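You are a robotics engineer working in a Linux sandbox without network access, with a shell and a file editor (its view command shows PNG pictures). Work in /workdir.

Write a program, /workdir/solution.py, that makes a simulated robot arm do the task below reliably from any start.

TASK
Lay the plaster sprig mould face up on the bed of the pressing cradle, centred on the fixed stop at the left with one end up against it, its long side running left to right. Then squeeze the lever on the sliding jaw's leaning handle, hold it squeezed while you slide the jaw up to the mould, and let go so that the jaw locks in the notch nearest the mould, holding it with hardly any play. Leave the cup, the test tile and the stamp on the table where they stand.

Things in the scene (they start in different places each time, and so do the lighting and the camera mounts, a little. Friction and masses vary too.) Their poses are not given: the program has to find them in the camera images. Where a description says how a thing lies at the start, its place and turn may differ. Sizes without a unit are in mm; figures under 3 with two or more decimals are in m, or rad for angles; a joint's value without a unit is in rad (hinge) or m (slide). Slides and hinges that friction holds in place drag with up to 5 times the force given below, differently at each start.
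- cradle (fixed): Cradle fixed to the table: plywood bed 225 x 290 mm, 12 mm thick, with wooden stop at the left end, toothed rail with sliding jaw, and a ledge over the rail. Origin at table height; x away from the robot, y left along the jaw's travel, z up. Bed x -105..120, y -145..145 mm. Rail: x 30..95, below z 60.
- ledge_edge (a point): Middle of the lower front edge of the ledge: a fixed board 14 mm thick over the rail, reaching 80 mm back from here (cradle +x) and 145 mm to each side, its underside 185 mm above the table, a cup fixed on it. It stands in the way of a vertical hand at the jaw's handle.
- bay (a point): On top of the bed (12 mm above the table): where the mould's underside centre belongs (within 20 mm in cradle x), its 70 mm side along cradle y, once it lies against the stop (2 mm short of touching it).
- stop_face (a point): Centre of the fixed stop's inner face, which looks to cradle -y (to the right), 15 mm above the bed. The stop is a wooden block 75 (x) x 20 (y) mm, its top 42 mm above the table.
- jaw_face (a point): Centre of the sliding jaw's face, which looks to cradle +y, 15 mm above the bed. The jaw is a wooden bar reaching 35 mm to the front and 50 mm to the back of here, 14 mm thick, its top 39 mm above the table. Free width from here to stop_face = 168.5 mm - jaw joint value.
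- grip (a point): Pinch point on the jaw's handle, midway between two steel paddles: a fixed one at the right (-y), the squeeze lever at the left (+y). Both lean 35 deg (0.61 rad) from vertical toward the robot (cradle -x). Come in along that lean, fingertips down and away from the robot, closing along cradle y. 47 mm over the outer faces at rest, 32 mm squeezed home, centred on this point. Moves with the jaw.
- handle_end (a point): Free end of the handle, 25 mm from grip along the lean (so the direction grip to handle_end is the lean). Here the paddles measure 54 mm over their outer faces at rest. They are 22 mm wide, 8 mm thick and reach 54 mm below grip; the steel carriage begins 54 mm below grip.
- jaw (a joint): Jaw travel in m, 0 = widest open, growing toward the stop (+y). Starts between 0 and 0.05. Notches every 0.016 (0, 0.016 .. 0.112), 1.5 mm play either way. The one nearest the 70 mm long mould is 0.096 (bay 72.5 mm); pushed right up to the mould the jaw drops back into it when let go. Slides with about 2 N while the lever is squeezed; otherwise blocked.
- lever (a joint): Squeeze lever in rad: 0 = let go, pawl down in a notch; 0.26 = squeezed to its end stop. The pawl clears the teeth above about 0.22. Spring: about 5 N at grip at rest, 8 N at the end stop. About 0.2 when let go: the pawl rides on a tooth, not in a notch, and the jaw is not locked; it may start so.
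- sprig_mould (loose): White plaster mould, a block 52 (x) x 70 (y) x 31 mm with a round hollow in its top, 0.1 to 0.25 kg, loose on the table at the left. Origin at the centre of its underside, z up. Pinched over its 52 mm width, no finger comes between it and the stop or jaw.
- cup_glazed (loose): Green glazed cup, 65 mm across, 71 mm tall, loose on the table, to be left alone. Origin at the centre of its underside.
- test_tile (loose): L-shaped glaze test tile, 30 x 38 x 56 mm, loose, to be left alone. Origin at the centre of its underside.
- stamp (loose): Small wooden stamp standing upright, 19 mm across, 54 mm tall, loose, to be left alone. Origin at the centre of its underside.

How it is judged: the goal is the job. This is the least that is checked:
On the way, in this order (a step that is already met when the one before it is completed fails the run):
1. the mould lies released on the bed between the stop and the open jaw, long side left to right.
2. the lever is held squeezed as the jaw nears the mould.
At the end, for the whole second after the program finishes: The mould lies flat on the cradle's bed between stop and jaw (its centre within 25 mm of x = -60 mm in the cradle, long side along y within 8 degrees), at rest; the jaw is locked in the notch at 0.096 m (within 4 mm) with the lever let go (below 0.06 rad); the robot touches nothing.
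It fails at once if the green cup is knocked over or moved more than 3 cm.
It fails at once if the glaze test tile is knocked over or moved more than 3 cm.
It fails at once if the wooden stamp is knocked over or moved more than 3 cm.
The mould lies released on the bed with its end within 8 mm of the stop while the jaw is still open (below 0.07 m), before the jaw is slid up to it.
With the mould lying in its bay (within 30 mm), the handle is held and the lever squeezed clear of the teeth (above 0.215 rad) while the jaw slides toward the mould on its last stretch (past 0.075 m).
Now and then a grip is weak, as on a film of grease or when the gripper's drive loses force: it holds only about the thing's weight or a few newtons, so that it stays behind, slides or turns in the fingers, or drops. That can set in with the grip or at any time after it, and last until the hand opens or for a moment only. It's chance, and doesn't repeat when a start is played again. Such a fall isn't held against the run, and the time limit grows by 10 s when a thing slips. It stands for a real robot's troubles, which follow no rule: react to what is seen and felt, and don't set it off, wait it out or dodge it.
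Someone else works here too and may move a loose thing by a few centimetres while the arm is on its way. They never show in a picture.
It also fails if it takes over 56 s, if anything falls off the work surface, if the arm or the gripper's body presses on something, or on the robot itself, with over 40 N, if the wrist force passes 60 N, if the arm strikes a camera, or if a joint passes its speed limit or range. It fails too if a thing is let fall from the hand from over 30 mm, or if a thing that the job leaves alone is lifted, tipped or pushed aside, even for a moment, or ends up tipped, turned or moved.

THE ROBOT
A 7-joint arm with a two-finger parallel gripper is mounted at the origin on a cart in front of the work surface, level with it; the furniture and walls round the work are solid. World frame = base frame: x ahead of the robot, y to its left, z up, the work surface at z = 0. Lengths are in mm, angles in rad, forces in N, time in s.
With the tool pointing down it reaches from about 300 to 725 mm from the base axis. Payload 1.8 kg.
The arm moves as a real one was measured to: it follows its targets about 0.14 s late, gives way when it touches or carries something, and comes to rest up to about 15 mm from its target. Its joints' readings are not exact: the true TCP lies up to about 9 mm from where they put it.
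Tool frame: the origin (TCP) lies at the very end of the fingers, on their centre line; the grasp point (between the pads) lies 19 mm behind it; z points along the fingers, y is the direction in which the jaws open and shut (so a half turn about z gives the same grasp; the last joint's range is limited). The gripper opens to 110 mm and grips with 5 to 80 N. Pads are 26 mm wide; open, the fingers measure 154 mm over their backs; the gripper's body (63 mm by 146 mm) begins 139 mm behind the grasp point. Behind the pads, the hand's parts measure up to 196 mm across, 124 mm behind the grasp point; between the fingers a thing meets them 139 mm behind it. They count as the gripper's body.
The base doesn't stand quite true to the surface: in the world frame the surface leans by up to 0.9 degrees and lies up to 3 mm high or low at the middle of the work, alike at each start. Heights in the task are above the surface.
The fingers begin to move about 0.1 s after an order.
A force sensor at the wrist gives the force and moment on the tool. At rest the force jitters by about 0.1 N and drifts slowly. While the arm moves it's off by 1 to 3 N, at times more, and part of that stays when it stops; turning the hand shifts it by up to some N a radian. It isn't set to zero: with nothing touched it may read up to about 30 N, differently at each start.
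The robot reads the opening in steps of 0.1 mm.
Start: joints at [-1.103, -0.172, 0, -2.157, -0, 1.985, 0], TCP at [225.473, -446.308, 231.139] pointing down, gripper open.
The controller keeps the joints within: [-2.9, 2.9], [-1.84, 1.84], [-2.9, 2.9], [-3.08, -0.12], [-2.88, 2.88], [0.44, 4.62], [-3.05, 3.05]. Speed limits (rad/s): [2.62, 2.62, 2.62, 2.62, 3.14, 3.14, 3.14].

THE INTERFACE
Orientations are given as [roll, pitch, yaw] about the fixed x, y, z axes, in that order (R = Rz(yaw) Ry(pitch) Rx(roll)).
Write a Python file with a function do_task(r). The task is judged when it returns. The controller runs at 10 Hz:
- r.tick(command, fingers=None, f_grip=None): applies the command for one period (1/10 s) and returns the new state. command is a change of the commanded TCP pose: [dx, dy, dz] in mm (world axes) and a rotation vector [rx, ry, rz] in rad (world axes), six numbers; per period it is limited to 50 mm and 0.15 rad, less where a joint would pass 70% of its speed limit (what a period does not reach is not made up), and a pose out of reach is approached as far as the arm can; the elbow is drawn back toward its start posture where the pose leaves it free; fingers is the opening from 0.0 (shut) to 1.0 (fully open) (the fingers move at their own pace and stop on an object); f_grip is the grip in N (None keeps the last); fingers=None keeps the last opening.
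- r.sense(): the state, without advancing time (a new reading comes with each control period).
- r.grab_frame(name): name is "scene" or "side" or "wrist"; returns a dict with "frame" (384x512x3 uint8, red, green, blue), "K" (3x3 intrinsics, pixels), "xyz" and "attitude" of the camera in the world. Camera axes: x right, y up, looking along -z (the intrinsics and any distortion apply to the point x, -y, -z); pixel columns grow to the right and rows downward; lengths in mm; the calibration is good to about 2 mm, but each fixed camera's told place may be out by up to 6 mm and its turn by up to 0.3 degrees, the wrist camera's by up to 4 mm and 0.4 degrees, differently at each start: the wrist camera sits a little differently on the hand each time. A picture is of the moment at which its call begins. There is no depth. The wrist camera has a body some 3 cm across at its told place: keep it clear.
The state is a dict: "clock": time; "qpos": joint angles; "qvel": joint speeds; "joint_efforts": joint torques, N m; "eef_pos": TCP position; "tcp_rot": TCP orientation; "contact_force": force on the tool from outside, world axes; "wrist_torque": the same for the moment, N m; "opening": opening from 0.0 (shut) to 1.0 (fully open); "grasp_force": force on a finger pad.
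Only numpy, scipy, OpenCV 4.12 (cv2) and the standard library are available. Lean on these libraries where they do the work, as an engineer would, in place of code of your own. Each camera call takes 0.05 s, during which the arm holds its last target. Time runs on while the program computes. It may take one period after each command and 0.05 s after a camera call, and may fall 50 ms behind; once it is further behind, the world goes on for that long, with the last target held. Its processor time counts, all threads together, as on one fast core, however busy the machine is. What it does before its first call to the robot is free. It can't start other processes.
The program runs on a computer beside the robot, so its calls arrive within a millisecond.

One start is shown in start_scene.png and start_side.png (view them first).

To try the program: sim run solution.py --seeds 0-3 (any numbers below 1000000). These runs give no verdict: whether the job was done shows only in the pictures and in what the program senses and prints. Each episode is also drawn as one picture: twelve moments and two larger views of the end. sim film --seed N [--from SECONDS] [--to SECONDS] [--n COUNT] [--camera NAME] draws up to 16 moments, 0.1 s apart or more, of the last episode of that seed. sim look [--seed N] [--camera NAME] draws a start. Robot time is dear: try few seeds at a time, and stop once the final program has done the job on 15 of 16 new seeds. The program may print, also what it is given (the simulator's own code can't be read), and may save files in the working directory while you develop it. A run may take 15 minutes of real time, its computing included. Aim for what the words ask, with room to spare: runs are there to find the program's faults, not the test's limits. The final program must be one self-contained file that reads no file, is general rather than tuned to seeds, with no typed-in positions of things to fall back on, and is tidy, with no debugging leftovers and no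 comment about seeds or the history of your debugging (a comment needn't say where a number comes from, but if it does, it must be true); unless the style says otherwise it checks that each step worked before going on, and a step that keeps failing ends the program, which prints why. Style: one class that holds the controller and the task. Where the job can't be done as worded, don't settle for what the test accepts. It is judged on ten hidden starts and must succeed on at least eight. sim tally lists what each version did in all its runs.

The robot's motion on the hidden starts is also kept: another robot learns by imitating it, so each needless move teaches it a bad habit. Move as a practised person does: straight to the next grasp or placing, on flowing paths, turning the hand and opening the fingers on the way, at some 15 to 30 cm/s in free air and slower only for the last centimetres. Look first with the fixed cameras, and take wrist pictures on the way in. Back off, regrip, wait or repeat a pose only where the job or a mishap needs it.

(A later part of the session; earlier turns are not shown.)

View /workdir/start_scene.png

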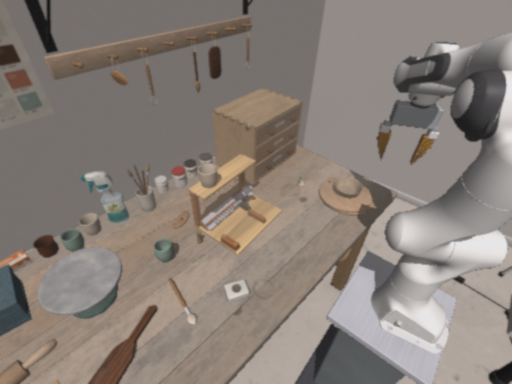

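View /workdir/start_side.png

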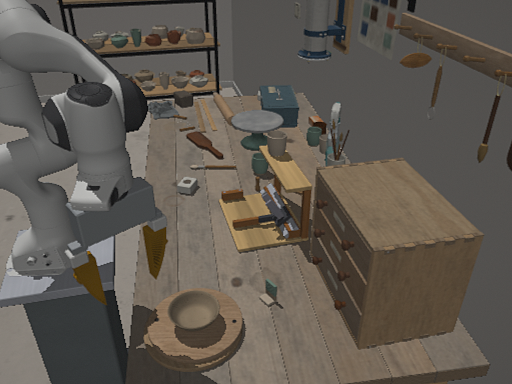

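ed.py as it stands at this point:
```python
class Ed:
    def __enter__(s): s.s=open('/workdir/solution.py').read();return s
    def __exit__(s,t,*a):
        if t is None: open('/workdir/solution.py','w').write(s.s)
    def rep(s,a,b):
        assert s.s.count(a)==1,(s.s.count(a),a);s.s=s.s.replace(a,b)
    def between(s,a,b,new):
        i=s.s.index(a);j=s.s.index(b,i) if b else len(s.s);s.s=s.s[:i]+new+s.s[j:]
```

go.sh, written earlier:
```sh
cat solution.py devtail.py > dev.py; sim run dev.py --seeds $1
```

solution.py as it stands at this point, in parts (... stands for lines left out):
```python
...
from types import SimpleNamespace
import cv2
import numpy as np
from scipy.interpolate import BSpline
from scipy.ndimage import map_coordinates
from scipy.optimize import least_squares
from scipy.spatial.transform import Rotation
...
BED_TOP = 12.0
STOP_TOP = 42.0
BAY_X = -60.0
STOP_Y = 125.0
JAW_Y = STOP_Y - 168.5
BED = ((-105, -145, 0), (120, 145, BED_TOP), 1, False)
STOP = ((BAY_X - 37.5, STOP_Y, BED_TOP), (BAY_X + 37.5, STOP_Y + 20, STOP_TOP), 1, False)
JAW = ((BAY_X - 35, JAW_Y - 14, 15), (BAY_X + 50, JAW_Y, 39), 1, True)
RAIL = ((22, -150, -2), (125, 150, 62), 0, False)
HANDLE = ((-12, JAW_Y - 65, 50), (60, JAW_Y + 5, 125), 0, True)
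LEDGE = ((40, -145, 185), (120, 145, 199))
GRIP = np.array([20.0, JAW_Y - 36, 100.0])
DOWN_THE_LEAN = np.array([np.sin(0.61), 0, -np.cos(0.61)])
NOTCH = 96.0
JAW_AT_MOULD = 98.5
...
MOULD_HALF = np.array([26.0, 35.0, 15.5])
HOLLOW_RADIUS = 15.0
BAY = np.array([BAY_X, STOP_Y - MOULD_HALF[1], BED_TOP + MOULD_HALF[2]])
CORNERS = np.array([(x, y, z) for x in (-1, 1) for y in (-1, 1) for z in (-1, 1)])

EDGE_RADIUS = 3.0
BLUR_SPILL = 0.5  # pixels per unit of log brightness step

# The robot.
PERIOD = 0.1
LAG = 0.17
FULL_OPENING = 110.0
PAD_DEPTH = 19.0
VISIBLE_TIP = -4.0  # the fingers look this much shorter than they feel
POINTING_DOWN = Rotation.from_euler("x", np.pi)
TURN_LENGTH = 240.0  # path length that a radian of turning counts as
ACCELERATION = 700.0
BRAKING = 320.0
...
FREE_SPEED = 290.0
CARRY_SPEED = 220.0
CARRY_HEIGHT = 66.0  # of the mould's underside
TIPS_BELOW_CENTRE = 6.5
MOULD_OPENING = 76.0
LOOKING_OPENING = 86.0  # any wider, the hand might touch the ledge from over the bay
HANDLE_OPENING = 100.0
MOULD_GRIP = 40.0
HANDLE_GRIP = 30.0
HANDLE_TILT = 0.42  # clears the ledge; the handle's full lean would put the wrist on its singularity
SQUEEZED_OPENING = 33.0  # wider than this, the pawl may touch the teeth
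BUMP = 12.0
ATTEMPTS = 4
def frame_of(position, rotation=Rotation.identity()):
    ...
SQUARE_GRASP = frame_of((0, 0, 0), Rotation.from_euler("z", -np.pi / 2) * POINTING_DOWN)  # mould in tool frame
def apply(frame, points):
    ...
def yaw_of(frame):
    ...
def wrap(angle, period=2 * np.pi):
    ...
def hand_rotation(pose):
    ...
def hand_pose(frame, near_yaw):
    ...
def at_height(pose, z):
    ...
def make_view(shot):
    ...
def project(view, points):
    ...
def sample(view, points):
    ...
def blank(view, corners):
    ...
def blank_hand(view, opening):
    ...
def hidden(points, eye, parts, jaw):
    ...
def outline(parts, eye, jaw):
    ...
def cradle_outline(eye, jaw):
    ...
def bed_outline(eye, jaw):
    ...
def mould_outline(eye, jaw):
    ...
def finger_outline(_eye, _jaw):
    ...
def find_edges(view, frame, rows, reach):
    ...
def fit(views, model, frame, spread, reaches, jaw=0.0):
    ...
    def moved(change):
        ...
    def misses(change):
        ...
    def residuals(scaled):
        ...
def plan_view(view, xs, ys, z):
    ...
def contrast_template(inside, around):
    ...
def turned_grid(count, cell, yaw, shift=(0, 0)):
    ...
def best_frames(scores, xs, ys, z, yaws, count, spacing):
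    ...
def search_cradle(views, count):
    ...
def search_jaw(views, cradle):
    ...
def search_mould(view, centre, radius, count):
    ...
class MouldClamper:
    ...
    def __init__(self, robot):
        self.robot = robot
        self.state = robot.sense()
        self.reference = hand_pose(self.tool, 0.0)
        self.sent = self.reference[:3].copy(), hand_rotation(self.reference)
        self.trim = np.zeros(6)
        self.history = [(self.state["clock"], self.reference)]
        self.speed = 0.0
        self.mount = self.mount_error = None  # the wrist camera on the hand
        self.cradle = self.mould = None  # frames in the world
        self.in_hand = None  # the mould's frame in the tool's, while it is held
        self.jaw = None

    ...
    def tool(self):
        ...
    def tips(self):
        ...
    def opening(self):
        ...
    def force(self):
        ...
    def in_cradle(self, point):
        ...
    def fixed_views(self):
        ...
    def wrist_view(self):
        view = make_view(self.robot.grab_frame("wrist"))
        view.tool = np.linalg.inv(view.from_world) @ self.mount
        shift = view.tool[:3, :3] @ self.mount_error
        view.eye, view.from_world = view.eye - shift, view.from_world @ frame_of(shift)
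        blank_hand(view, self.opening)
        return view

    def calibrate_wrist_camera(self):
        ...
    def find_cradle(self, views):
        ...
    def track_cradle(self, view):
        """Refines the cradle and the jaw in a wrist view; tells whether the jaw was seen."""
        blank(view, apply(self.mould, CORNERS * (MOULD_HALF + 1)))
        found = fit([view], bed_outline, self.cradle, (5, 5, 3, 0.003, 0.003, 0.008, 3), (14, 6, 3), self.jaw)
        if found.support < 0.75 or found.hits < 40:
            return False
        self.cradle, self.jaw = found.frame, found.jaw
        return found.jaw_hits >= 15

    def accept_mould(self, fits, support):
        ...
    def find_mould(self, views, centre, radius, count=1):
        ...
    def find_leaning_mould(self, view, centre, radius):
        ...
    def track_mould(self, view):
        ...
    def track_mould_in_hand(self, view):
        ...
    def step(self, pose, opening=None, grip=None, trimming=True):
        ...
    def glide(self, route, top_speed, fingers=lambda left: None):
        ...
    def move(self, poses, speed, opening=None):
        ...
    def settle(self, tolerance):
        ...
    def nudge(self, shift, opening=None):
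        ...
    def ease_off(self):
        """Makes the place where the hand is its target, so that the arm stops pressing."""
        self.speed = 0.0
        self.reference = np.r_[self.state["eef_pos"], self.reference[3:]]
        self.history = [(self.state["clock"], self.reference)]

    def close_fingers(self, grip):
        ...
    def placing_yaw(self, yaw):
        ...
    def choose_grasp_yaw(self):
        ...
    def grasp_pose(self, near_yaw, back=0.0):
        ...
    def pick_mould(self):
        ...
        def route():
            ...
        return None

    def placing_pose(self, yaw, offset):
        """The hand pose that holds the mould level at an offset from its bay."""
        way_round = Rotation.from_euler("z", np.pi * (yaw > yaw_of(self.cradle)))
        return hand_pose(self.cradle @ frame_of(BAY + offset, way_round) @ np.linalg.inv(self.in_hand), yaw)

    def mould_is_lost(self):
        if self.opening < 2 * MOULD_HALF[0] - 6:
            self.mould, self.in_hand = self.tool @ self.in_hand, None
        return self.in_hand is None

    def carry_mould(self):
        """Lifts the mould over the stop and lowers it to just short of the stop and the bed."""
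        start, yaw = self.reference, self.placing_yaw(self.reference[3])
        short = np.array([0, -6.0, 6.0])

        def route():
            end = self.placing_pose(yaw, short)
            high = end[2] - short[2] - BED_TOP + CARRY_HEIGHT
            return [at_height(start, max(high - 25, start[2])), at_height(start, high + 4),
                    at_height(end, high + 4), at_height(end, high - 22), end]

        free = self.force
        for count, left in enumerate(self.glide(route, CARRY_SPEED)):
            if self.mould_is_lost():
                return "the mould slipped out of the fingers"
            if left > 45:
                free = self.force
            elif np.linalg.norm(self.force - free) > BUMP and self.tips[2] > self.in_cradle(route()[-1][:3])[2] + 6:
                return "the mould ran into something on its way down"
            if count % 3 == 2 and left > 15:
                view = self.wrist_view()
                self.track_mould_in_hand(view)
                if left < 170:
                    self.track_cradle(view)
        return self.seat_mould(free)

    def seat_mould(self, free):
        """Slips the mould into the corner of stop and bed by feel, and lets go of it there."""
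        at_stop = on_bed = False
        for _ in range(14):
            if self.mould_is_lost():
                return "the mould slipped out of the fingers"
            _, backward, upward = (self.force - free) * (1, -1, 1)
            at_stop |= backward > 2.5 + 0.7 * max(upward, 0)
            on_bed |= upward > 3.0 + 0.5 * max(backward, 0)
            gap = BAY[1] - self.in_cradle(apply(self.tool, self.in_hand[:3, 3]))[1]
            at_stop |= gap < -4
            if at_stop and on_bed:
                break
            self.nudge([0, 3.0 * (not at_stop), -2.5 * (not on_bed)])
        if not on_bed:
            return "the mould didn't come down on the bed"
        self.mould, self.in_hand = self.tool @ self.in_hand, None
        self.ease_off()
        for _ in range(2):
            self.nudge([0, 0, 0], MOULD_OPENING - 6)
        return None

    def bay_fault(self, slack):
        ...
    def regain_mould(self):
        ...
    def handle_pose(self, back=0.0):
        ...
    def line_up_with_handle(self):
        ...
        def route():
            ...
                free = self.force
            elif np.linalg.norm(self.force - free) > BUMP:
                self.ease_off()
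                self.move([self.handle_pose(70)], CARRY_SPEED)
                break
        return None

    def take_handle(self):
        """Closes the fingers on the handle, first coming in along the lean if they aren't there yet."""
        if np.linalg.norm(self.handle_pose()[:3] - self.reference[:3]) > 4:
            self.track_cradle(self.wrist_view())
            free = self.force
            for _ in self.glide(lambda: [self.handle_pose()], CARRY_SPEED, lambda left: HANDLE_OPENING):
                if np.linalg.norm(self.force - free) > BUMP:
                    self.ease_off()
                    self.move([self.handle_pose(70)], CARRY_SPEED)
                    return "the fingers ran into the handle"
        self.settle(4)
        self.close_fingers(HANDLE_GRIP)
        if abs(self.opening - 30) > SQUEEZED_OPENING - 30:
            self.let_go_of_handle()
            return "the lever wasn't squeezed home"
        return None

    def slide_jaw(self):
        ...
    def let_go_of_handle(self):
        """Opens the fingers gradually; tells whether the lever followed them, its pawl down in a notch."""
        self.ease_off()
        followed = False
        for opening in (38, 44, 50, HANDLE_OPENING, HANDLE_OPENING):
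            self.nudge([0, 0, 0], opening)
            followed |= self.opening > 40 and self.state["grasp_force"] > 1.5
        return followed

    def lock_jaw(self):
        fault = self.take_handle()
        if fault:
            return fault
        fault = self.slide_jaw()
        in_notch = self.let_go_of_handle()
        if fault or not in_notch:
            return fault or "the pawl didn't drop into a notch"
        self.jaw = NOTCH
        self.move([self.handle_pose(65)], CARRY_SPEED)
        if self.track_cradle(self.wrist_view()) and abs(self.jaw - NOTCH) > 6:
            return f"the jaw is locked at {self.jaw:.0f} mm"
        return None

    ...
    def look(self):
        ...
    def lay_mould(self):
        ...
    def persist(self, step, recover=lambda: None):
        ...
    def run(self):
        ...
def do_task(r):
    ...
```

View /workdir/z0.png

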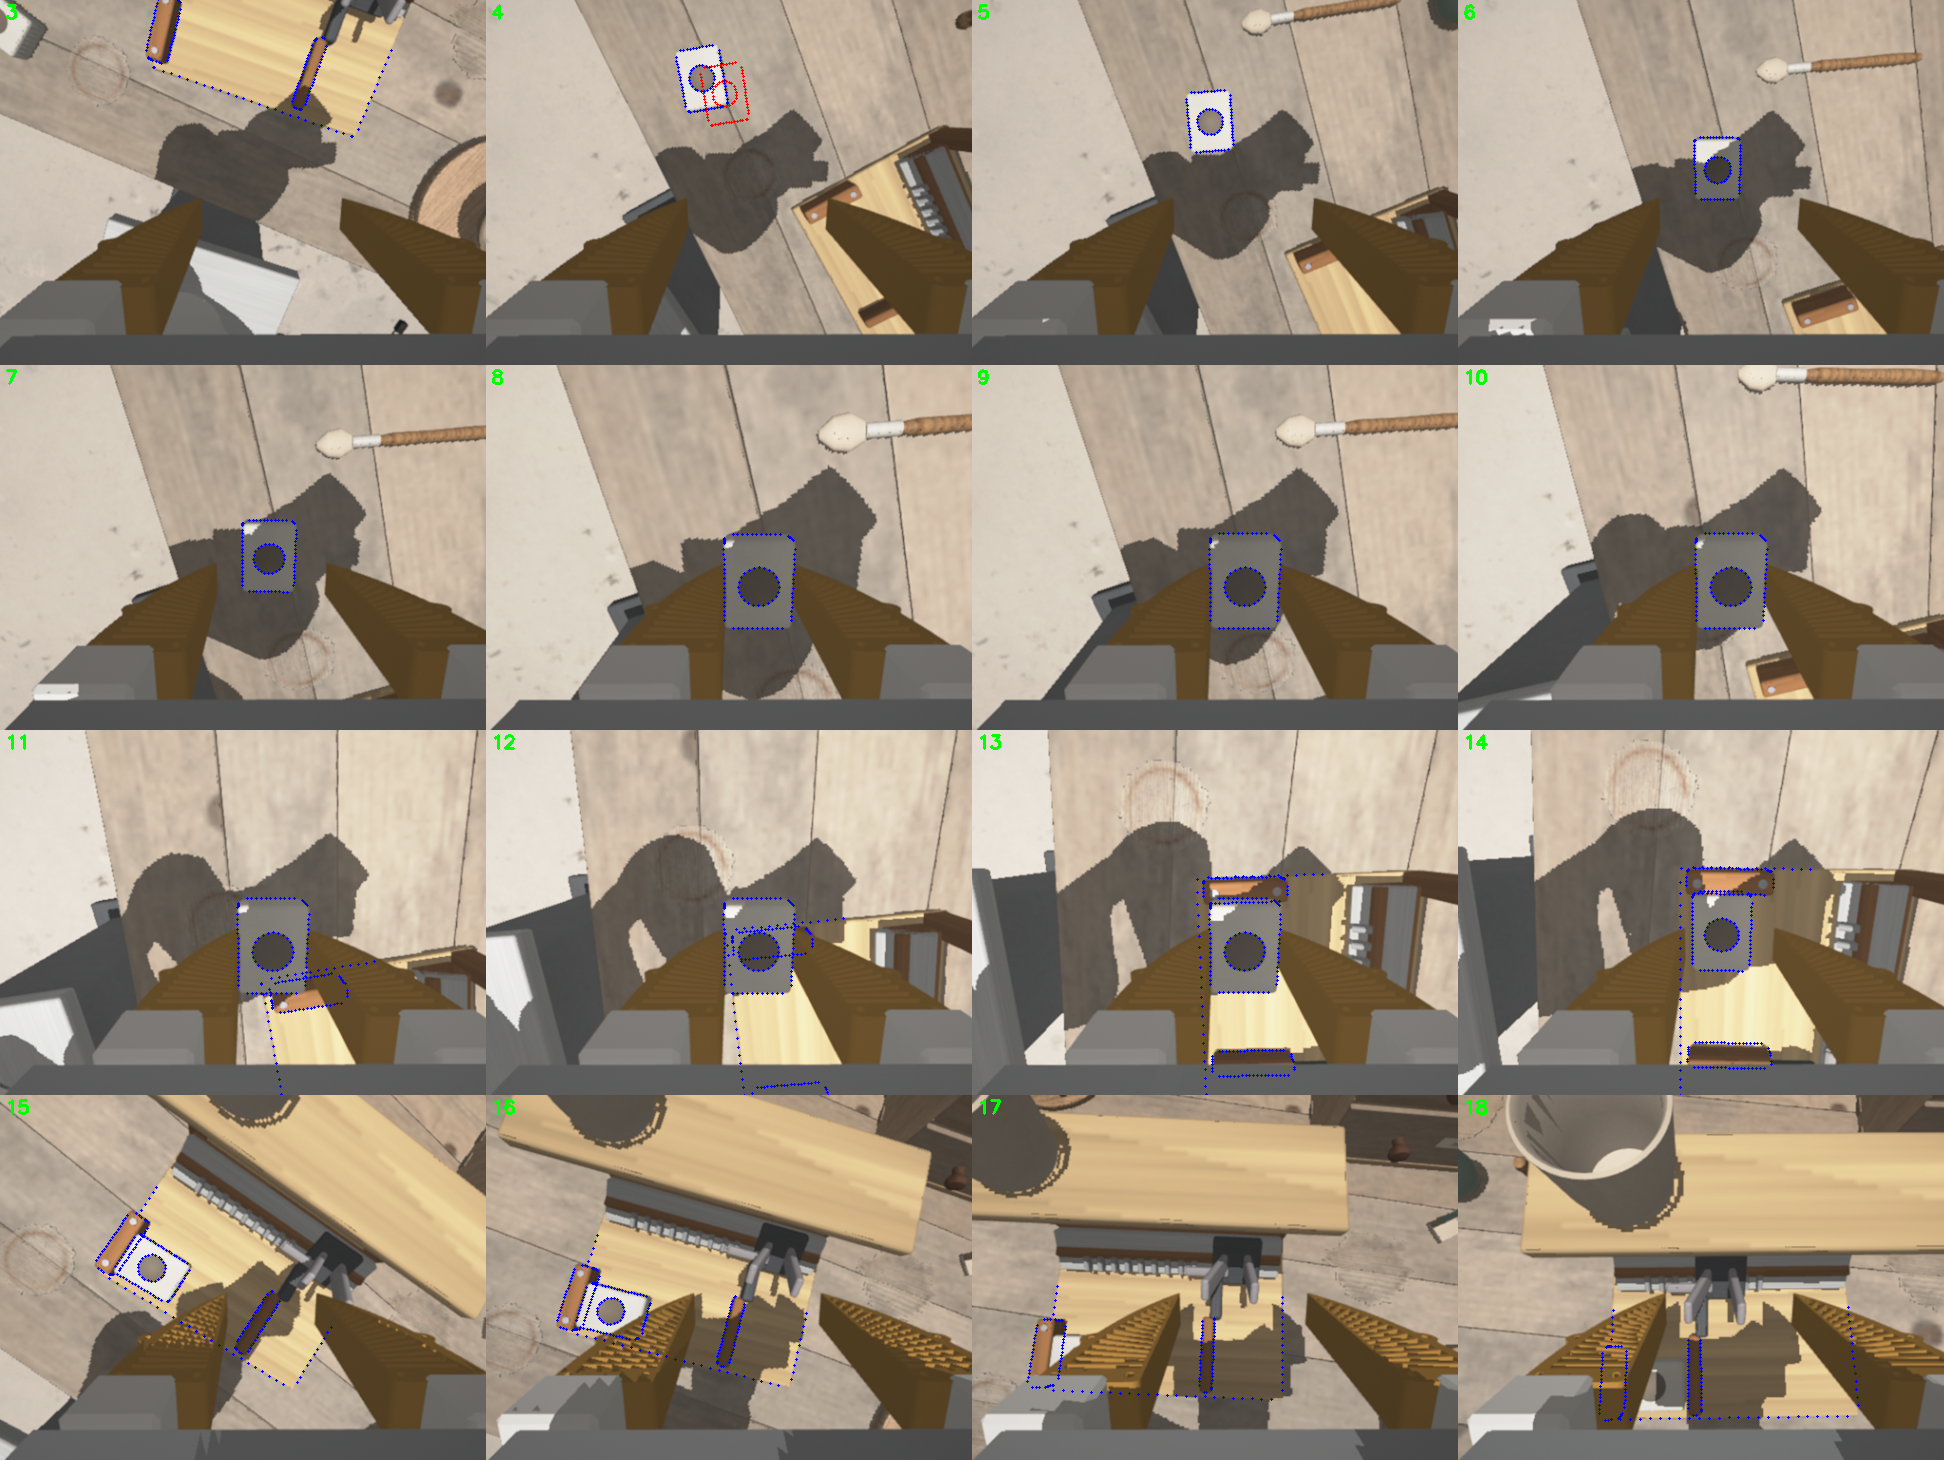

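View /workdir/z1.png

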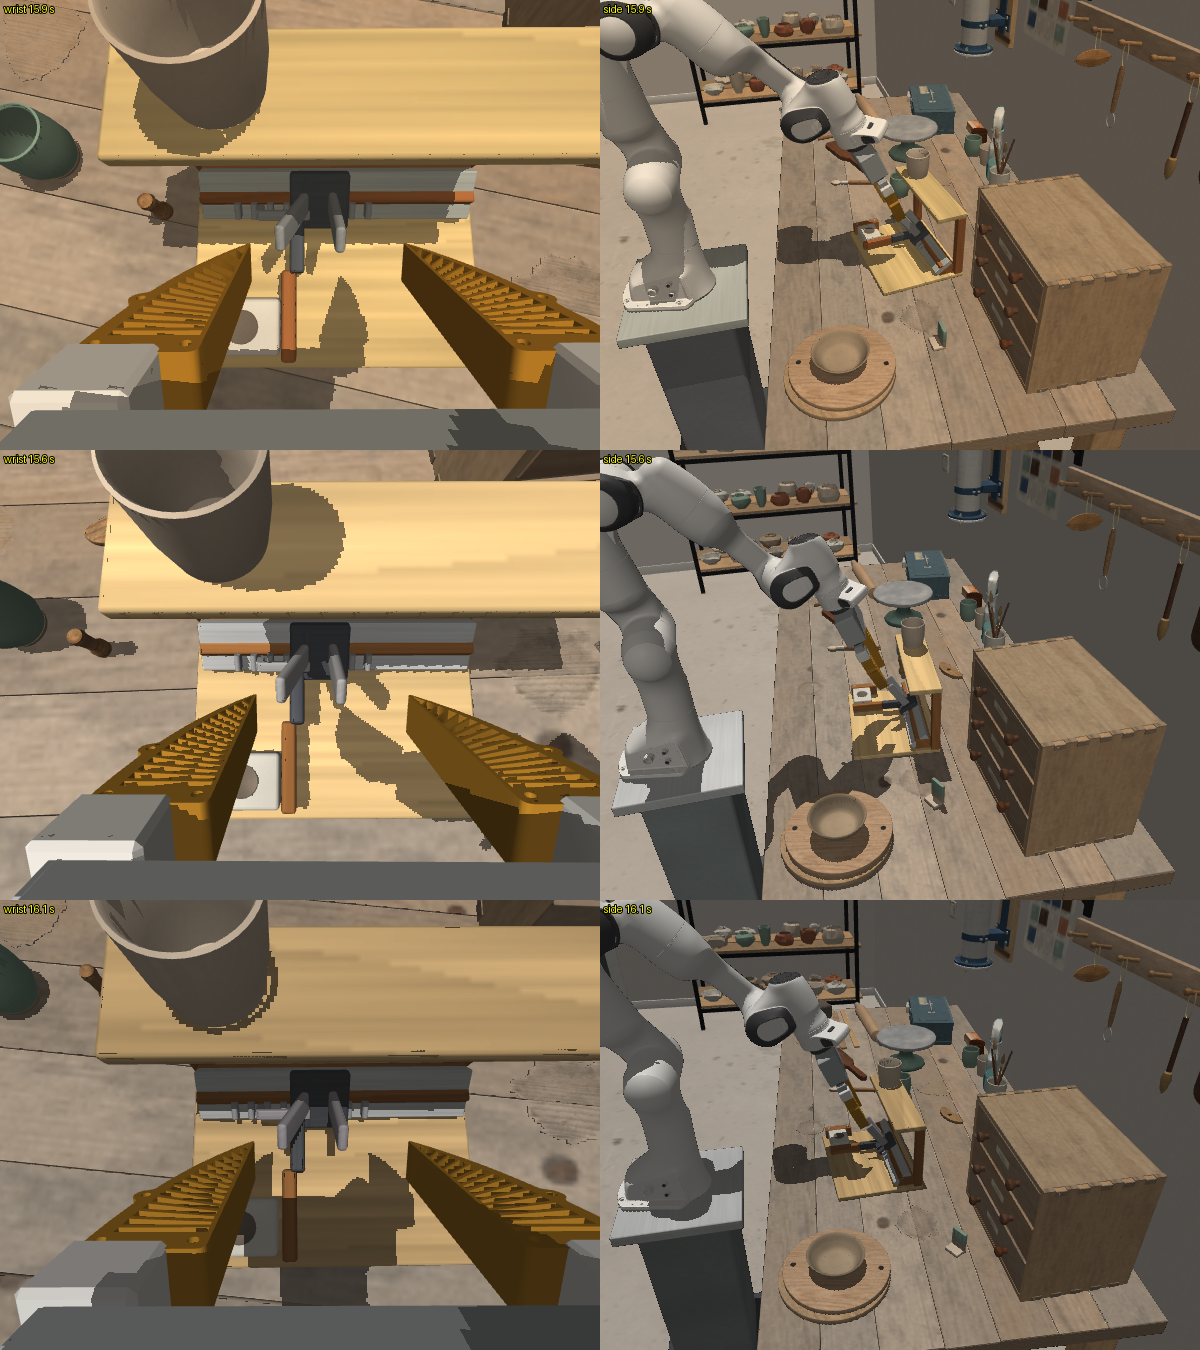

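```bash
cd /workdir; python3 - <<'E'
from ed import Ed
with Ed() as e:
    e.rep("LAG = 0.17","LAG = 0.2")
    e.rep('''        self.reference = np.r_[self.state["eef_pos"], self.reference[3:]]
''','''        self.trim[:2] = 0.0
        self.reference = np.r_[self.state["eef_pos"], self.reference[3:]]
''')
    e.rep('''            high = end[2] - short[2] - BED_TOP + CARRY_HEIGHT
            return [at_height(start, max(high - 25, start[2])), at_height(start, high + 4),
                    at_height(end, high + 4), at_height(end, high - 22), end]
''','''            past_stop = self.placing_pose(yaw, (0, -14, CARRY_HEIGHT - BED_TOP))
            high = past_stop[2]
            return [at_height(start, max(high - 25, start[2])), at_height(start, high + 4),
                    at_height(past_stop, high + 4), at_height(past_stop, high - 22), self.placing_pose(yaw, (0, -7, 7))]
''')
    e.rep('''        short = np.array([0, -6.0, 6.0])
''','')
    e.rep('''            end = self.placing_pose(yaw, short)
''','')
    e.rep('''self.tips[2] > self.in_cradle(route()[-1][:3])[2] + 6:''','''self.held_offset()[2] > 12:''')
    e.rep('''    def mould_is_lost(self):''','''    def held_offset(self):
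        """Where the held mould is from its bay, along the cradle's axes."""
        return self.in_cradle(apply(self.tool, self.in_hand[:3, 3])) - BAY

    def mould_is_lost(self):''')
    e.between('''            _, backward, upward =''','''        if not on_bed:''','''            aside, beyond, _ = self.held_offset()
            _, backward, upward = (self.force - free) * (1, -1, 1)
            at_stop |= beyond > 4 or backward > 2.5 + 0.7 * max(upward, 0) * (beyond < -2)
            on_bed |= upward > 3.0 + 0.5 * max(backward, 0)
            if at_stop and on_bed:
                break
            self.nudge([np.clip(-0.25 * aside, -1.5, 1.5), 3.0 * (not at_stop), -2.5 * (not on_bed)])
''')
    e.rep('''self.state["grasp_force"] > 1.5''','''self.state["grasp_force"] > 0.5''')
    e.rep("if found.support < 0.75 or found.hits < 40:","if found.support < 0.68 or found.hits < 40:")
E
cat > summ.py <<'E'
import sys,rd,numpy as np,cv2,solution as S
from scipy.spatial.transform import Rotation as Rot
ims=[]
for k in range(int(sys.argv[1]),int(sys.argv[2])+1):
    L=rd.load(k);T=L['ticks'];F=L['fits']
    def ic(C,M): G=np.linalg.inv(C)@M;return np.r_[G[:3,3],np.degrees(S.wrap(S.yaw_of(G),np.pi))]
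    sl=[t for t in T if 'slide' in t['who']];se=[t for t in T if 'seat' in t['who']];lg=[t for t in T if 'let_go' in t['who']]
    C0=T[0]['cradle'];print('r%d cradle'%k,C0[:2,3],'%.0f'%np.degrees(S.yaw_of(C0)),'mould',ic(C0,T[0]['mould']),'sup %.2f %.2f'%(F[0]['support'],F[1]['support']),'cpu %.0f'%max(sum(f['dt'] for f in F if f['tick']==i)*1e3 for i in range(1,len(T))),end=' ')
    pk=[t for t in T if 'close_fingers/pick' in t['who']]
    if pk: print('grasp err',pk[0]['eef_pos']-pk[0]['ref'][:3],end=' ')
    if sl:
        t=sl[0];print('\n     bay',ic(t['cradle'],t['mould'])-np.r_[S.BAY,0],'seat ticks',len(se),'handle err',S.apply(np.linalg.inv(t['cradle']),t['eef_pos'])-[30.9,-79.5+[x for x in T if 'take_handle' in x['who']][0]['jaw'],84.4],'jaw stop %.1f final %.1f'%(sl[-1]['jaw'],F[-1]['jaw']),'g',np.array([t['grasp_force'] for t in lg[-3:-1]]),'wmax %.1f'%max(t['opening']*110 for t in sl),'q6max %.2f'%max(t['qpos'][5] for t in T))
    f=L['frames'][-1];v=S.make_view(f);t=T[0];M=np.linalg.inv(v.from_world)@t['mount'];sh=M[:3,:3]@t['mount_error'];v.from_world=v.from_world@S.frame_of(sh)
    a=cv2.resize(f['frame'][130:370,150:370,::-1],None,fx=2.2,fy=2.2,interpolation=cv2.INTER_CUBIC)
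    for p in ((7.4,-46+F[-1]['jaw'],117.5),(5.8,-91.3+F[-1]['jaw'],120)):
        cv2.circle(a,tuple(((S.project(v,S.apply(F[-1]['frame'],p))-(150,130)+.5)*2.2).astype(int)),2,(0,0,255),-1)
    cv2.putText(a,'r%d'%k,(5,20),0,.7,(255,0,0),2);ims.append(a)
ims+=[ims[0]*0]*(-len(ims)%4);cv2.imwrite('z0.png',np.vstack([np.hstack(ims[i:i+4]) for i in range(0,len(ims),4)]))
E
sh go.sh 11-14 | grep -v drawn; python3 summ.py 1 7
```

View /workdir/z0.png

```text
seed 11: ran (16.27 s, 0.07 s of it while the program computed)
  peaks (forces smoothed over 0.04 s; joint_speed as a share of its limit): {'wrist_N': 9.31, 'joint_speed': 0.4}
  printed:
    /workdir/runs/r006.pkl
    The mould is clamped.
seed 12: ran (14.55 s)
  peaks (forces smoothed over 0.04 s; joint_speed as a share of its limit): {'wrist_N': 10.25, 'joint_speed': 0.38}
  printed:
    /workdir/runs/r005.pkl
    The mould is clamped.
seed 13: ran (15.63 s, 0.08 s of it while the program computed)
  peaks (forces smoothed over 0.04 s; joint_speed as a share of its limit): {'wrist_N': 10.99, 'joint_speed': 0.39}; upsets: ['sprig_mould was moved 32 mm at 2.6 s']
  printed:
    /workdir/runs/r004.pkl
    The mould is clamped.
seed 14: ran (15.67 s, 0.22 s of it while the program computed)
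  peaks (forces smoothed over 0.04 s; joint_speed as a share of its limit): {'wrist_N': 13.87, 'joint_speed': 0.47}
  printed:
    /workdir/runs/r004.pkl
    Trying again: the cradle is not to be seen.
    The mould is clamped.
4 run
r1 cradle [493.9   0.7] 1 mould [-114.2  329.2   12.9  -20.2] sup 1.00 0.84 cpu 76 grasp err [-1.1  1.8  2.0] 
     bay [-4.4 -0.2 -0.5  0.9] seat ticks 10 handle err [ 5.5  2.1 -1.6] jaw stop 98.9 final 94.9 g [1.5 1.6] wmax 29.6 q6max 3.01
r2 cradle [547.5  -6.6] -7 mould [-133.3  320.7   14.7    7.3] sup 0.96 0.75 cpu 48 grasp err [1.4 1.8 1.0] 
     bay [-7.1  1.7 -3.5  0.9] seat ticks 10 handle err [ 6.0  6.2 -1.2] jaw stop 100.1 final 96.5 g [2.0 1.8] wmax 30.1 q6max 2.99
r3 cradle [579.0  -9.4] 7 mould [-23.9 260.1  14.4 -55.3] sup 1.00 0.86 cpu 88 grasp err [0.6 1.7 2.6] 
     bay [-3.2  0.5 -2.5  0.2] seat ticks 10 handle err [ 6.5  5.0 -0.2] jaw stop 100.2 final 95.9 g [2.7 1.8] wmax 29.7 q6max 2.95
Traceback (most recent call last):
  File "/workdir/summ.py", line 8, in <module>
    C0=T[0]['cradle'];print('r%d cradle'%k,C0[:2,3],'%.0f'%np.degrees(S.yaw_of(C0)),'mould',ic(C0,T[0]['mould']),'sup %.2f %.2f'%(F[0]['support'],F[1]['support']),'cpu %.0f'%max(sum(f['dt'] for f in F if f['tick']==i)*1e3 for i in range(1,len(T))),end=' ')
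       ~^^^
IndexError: list index out of range
```

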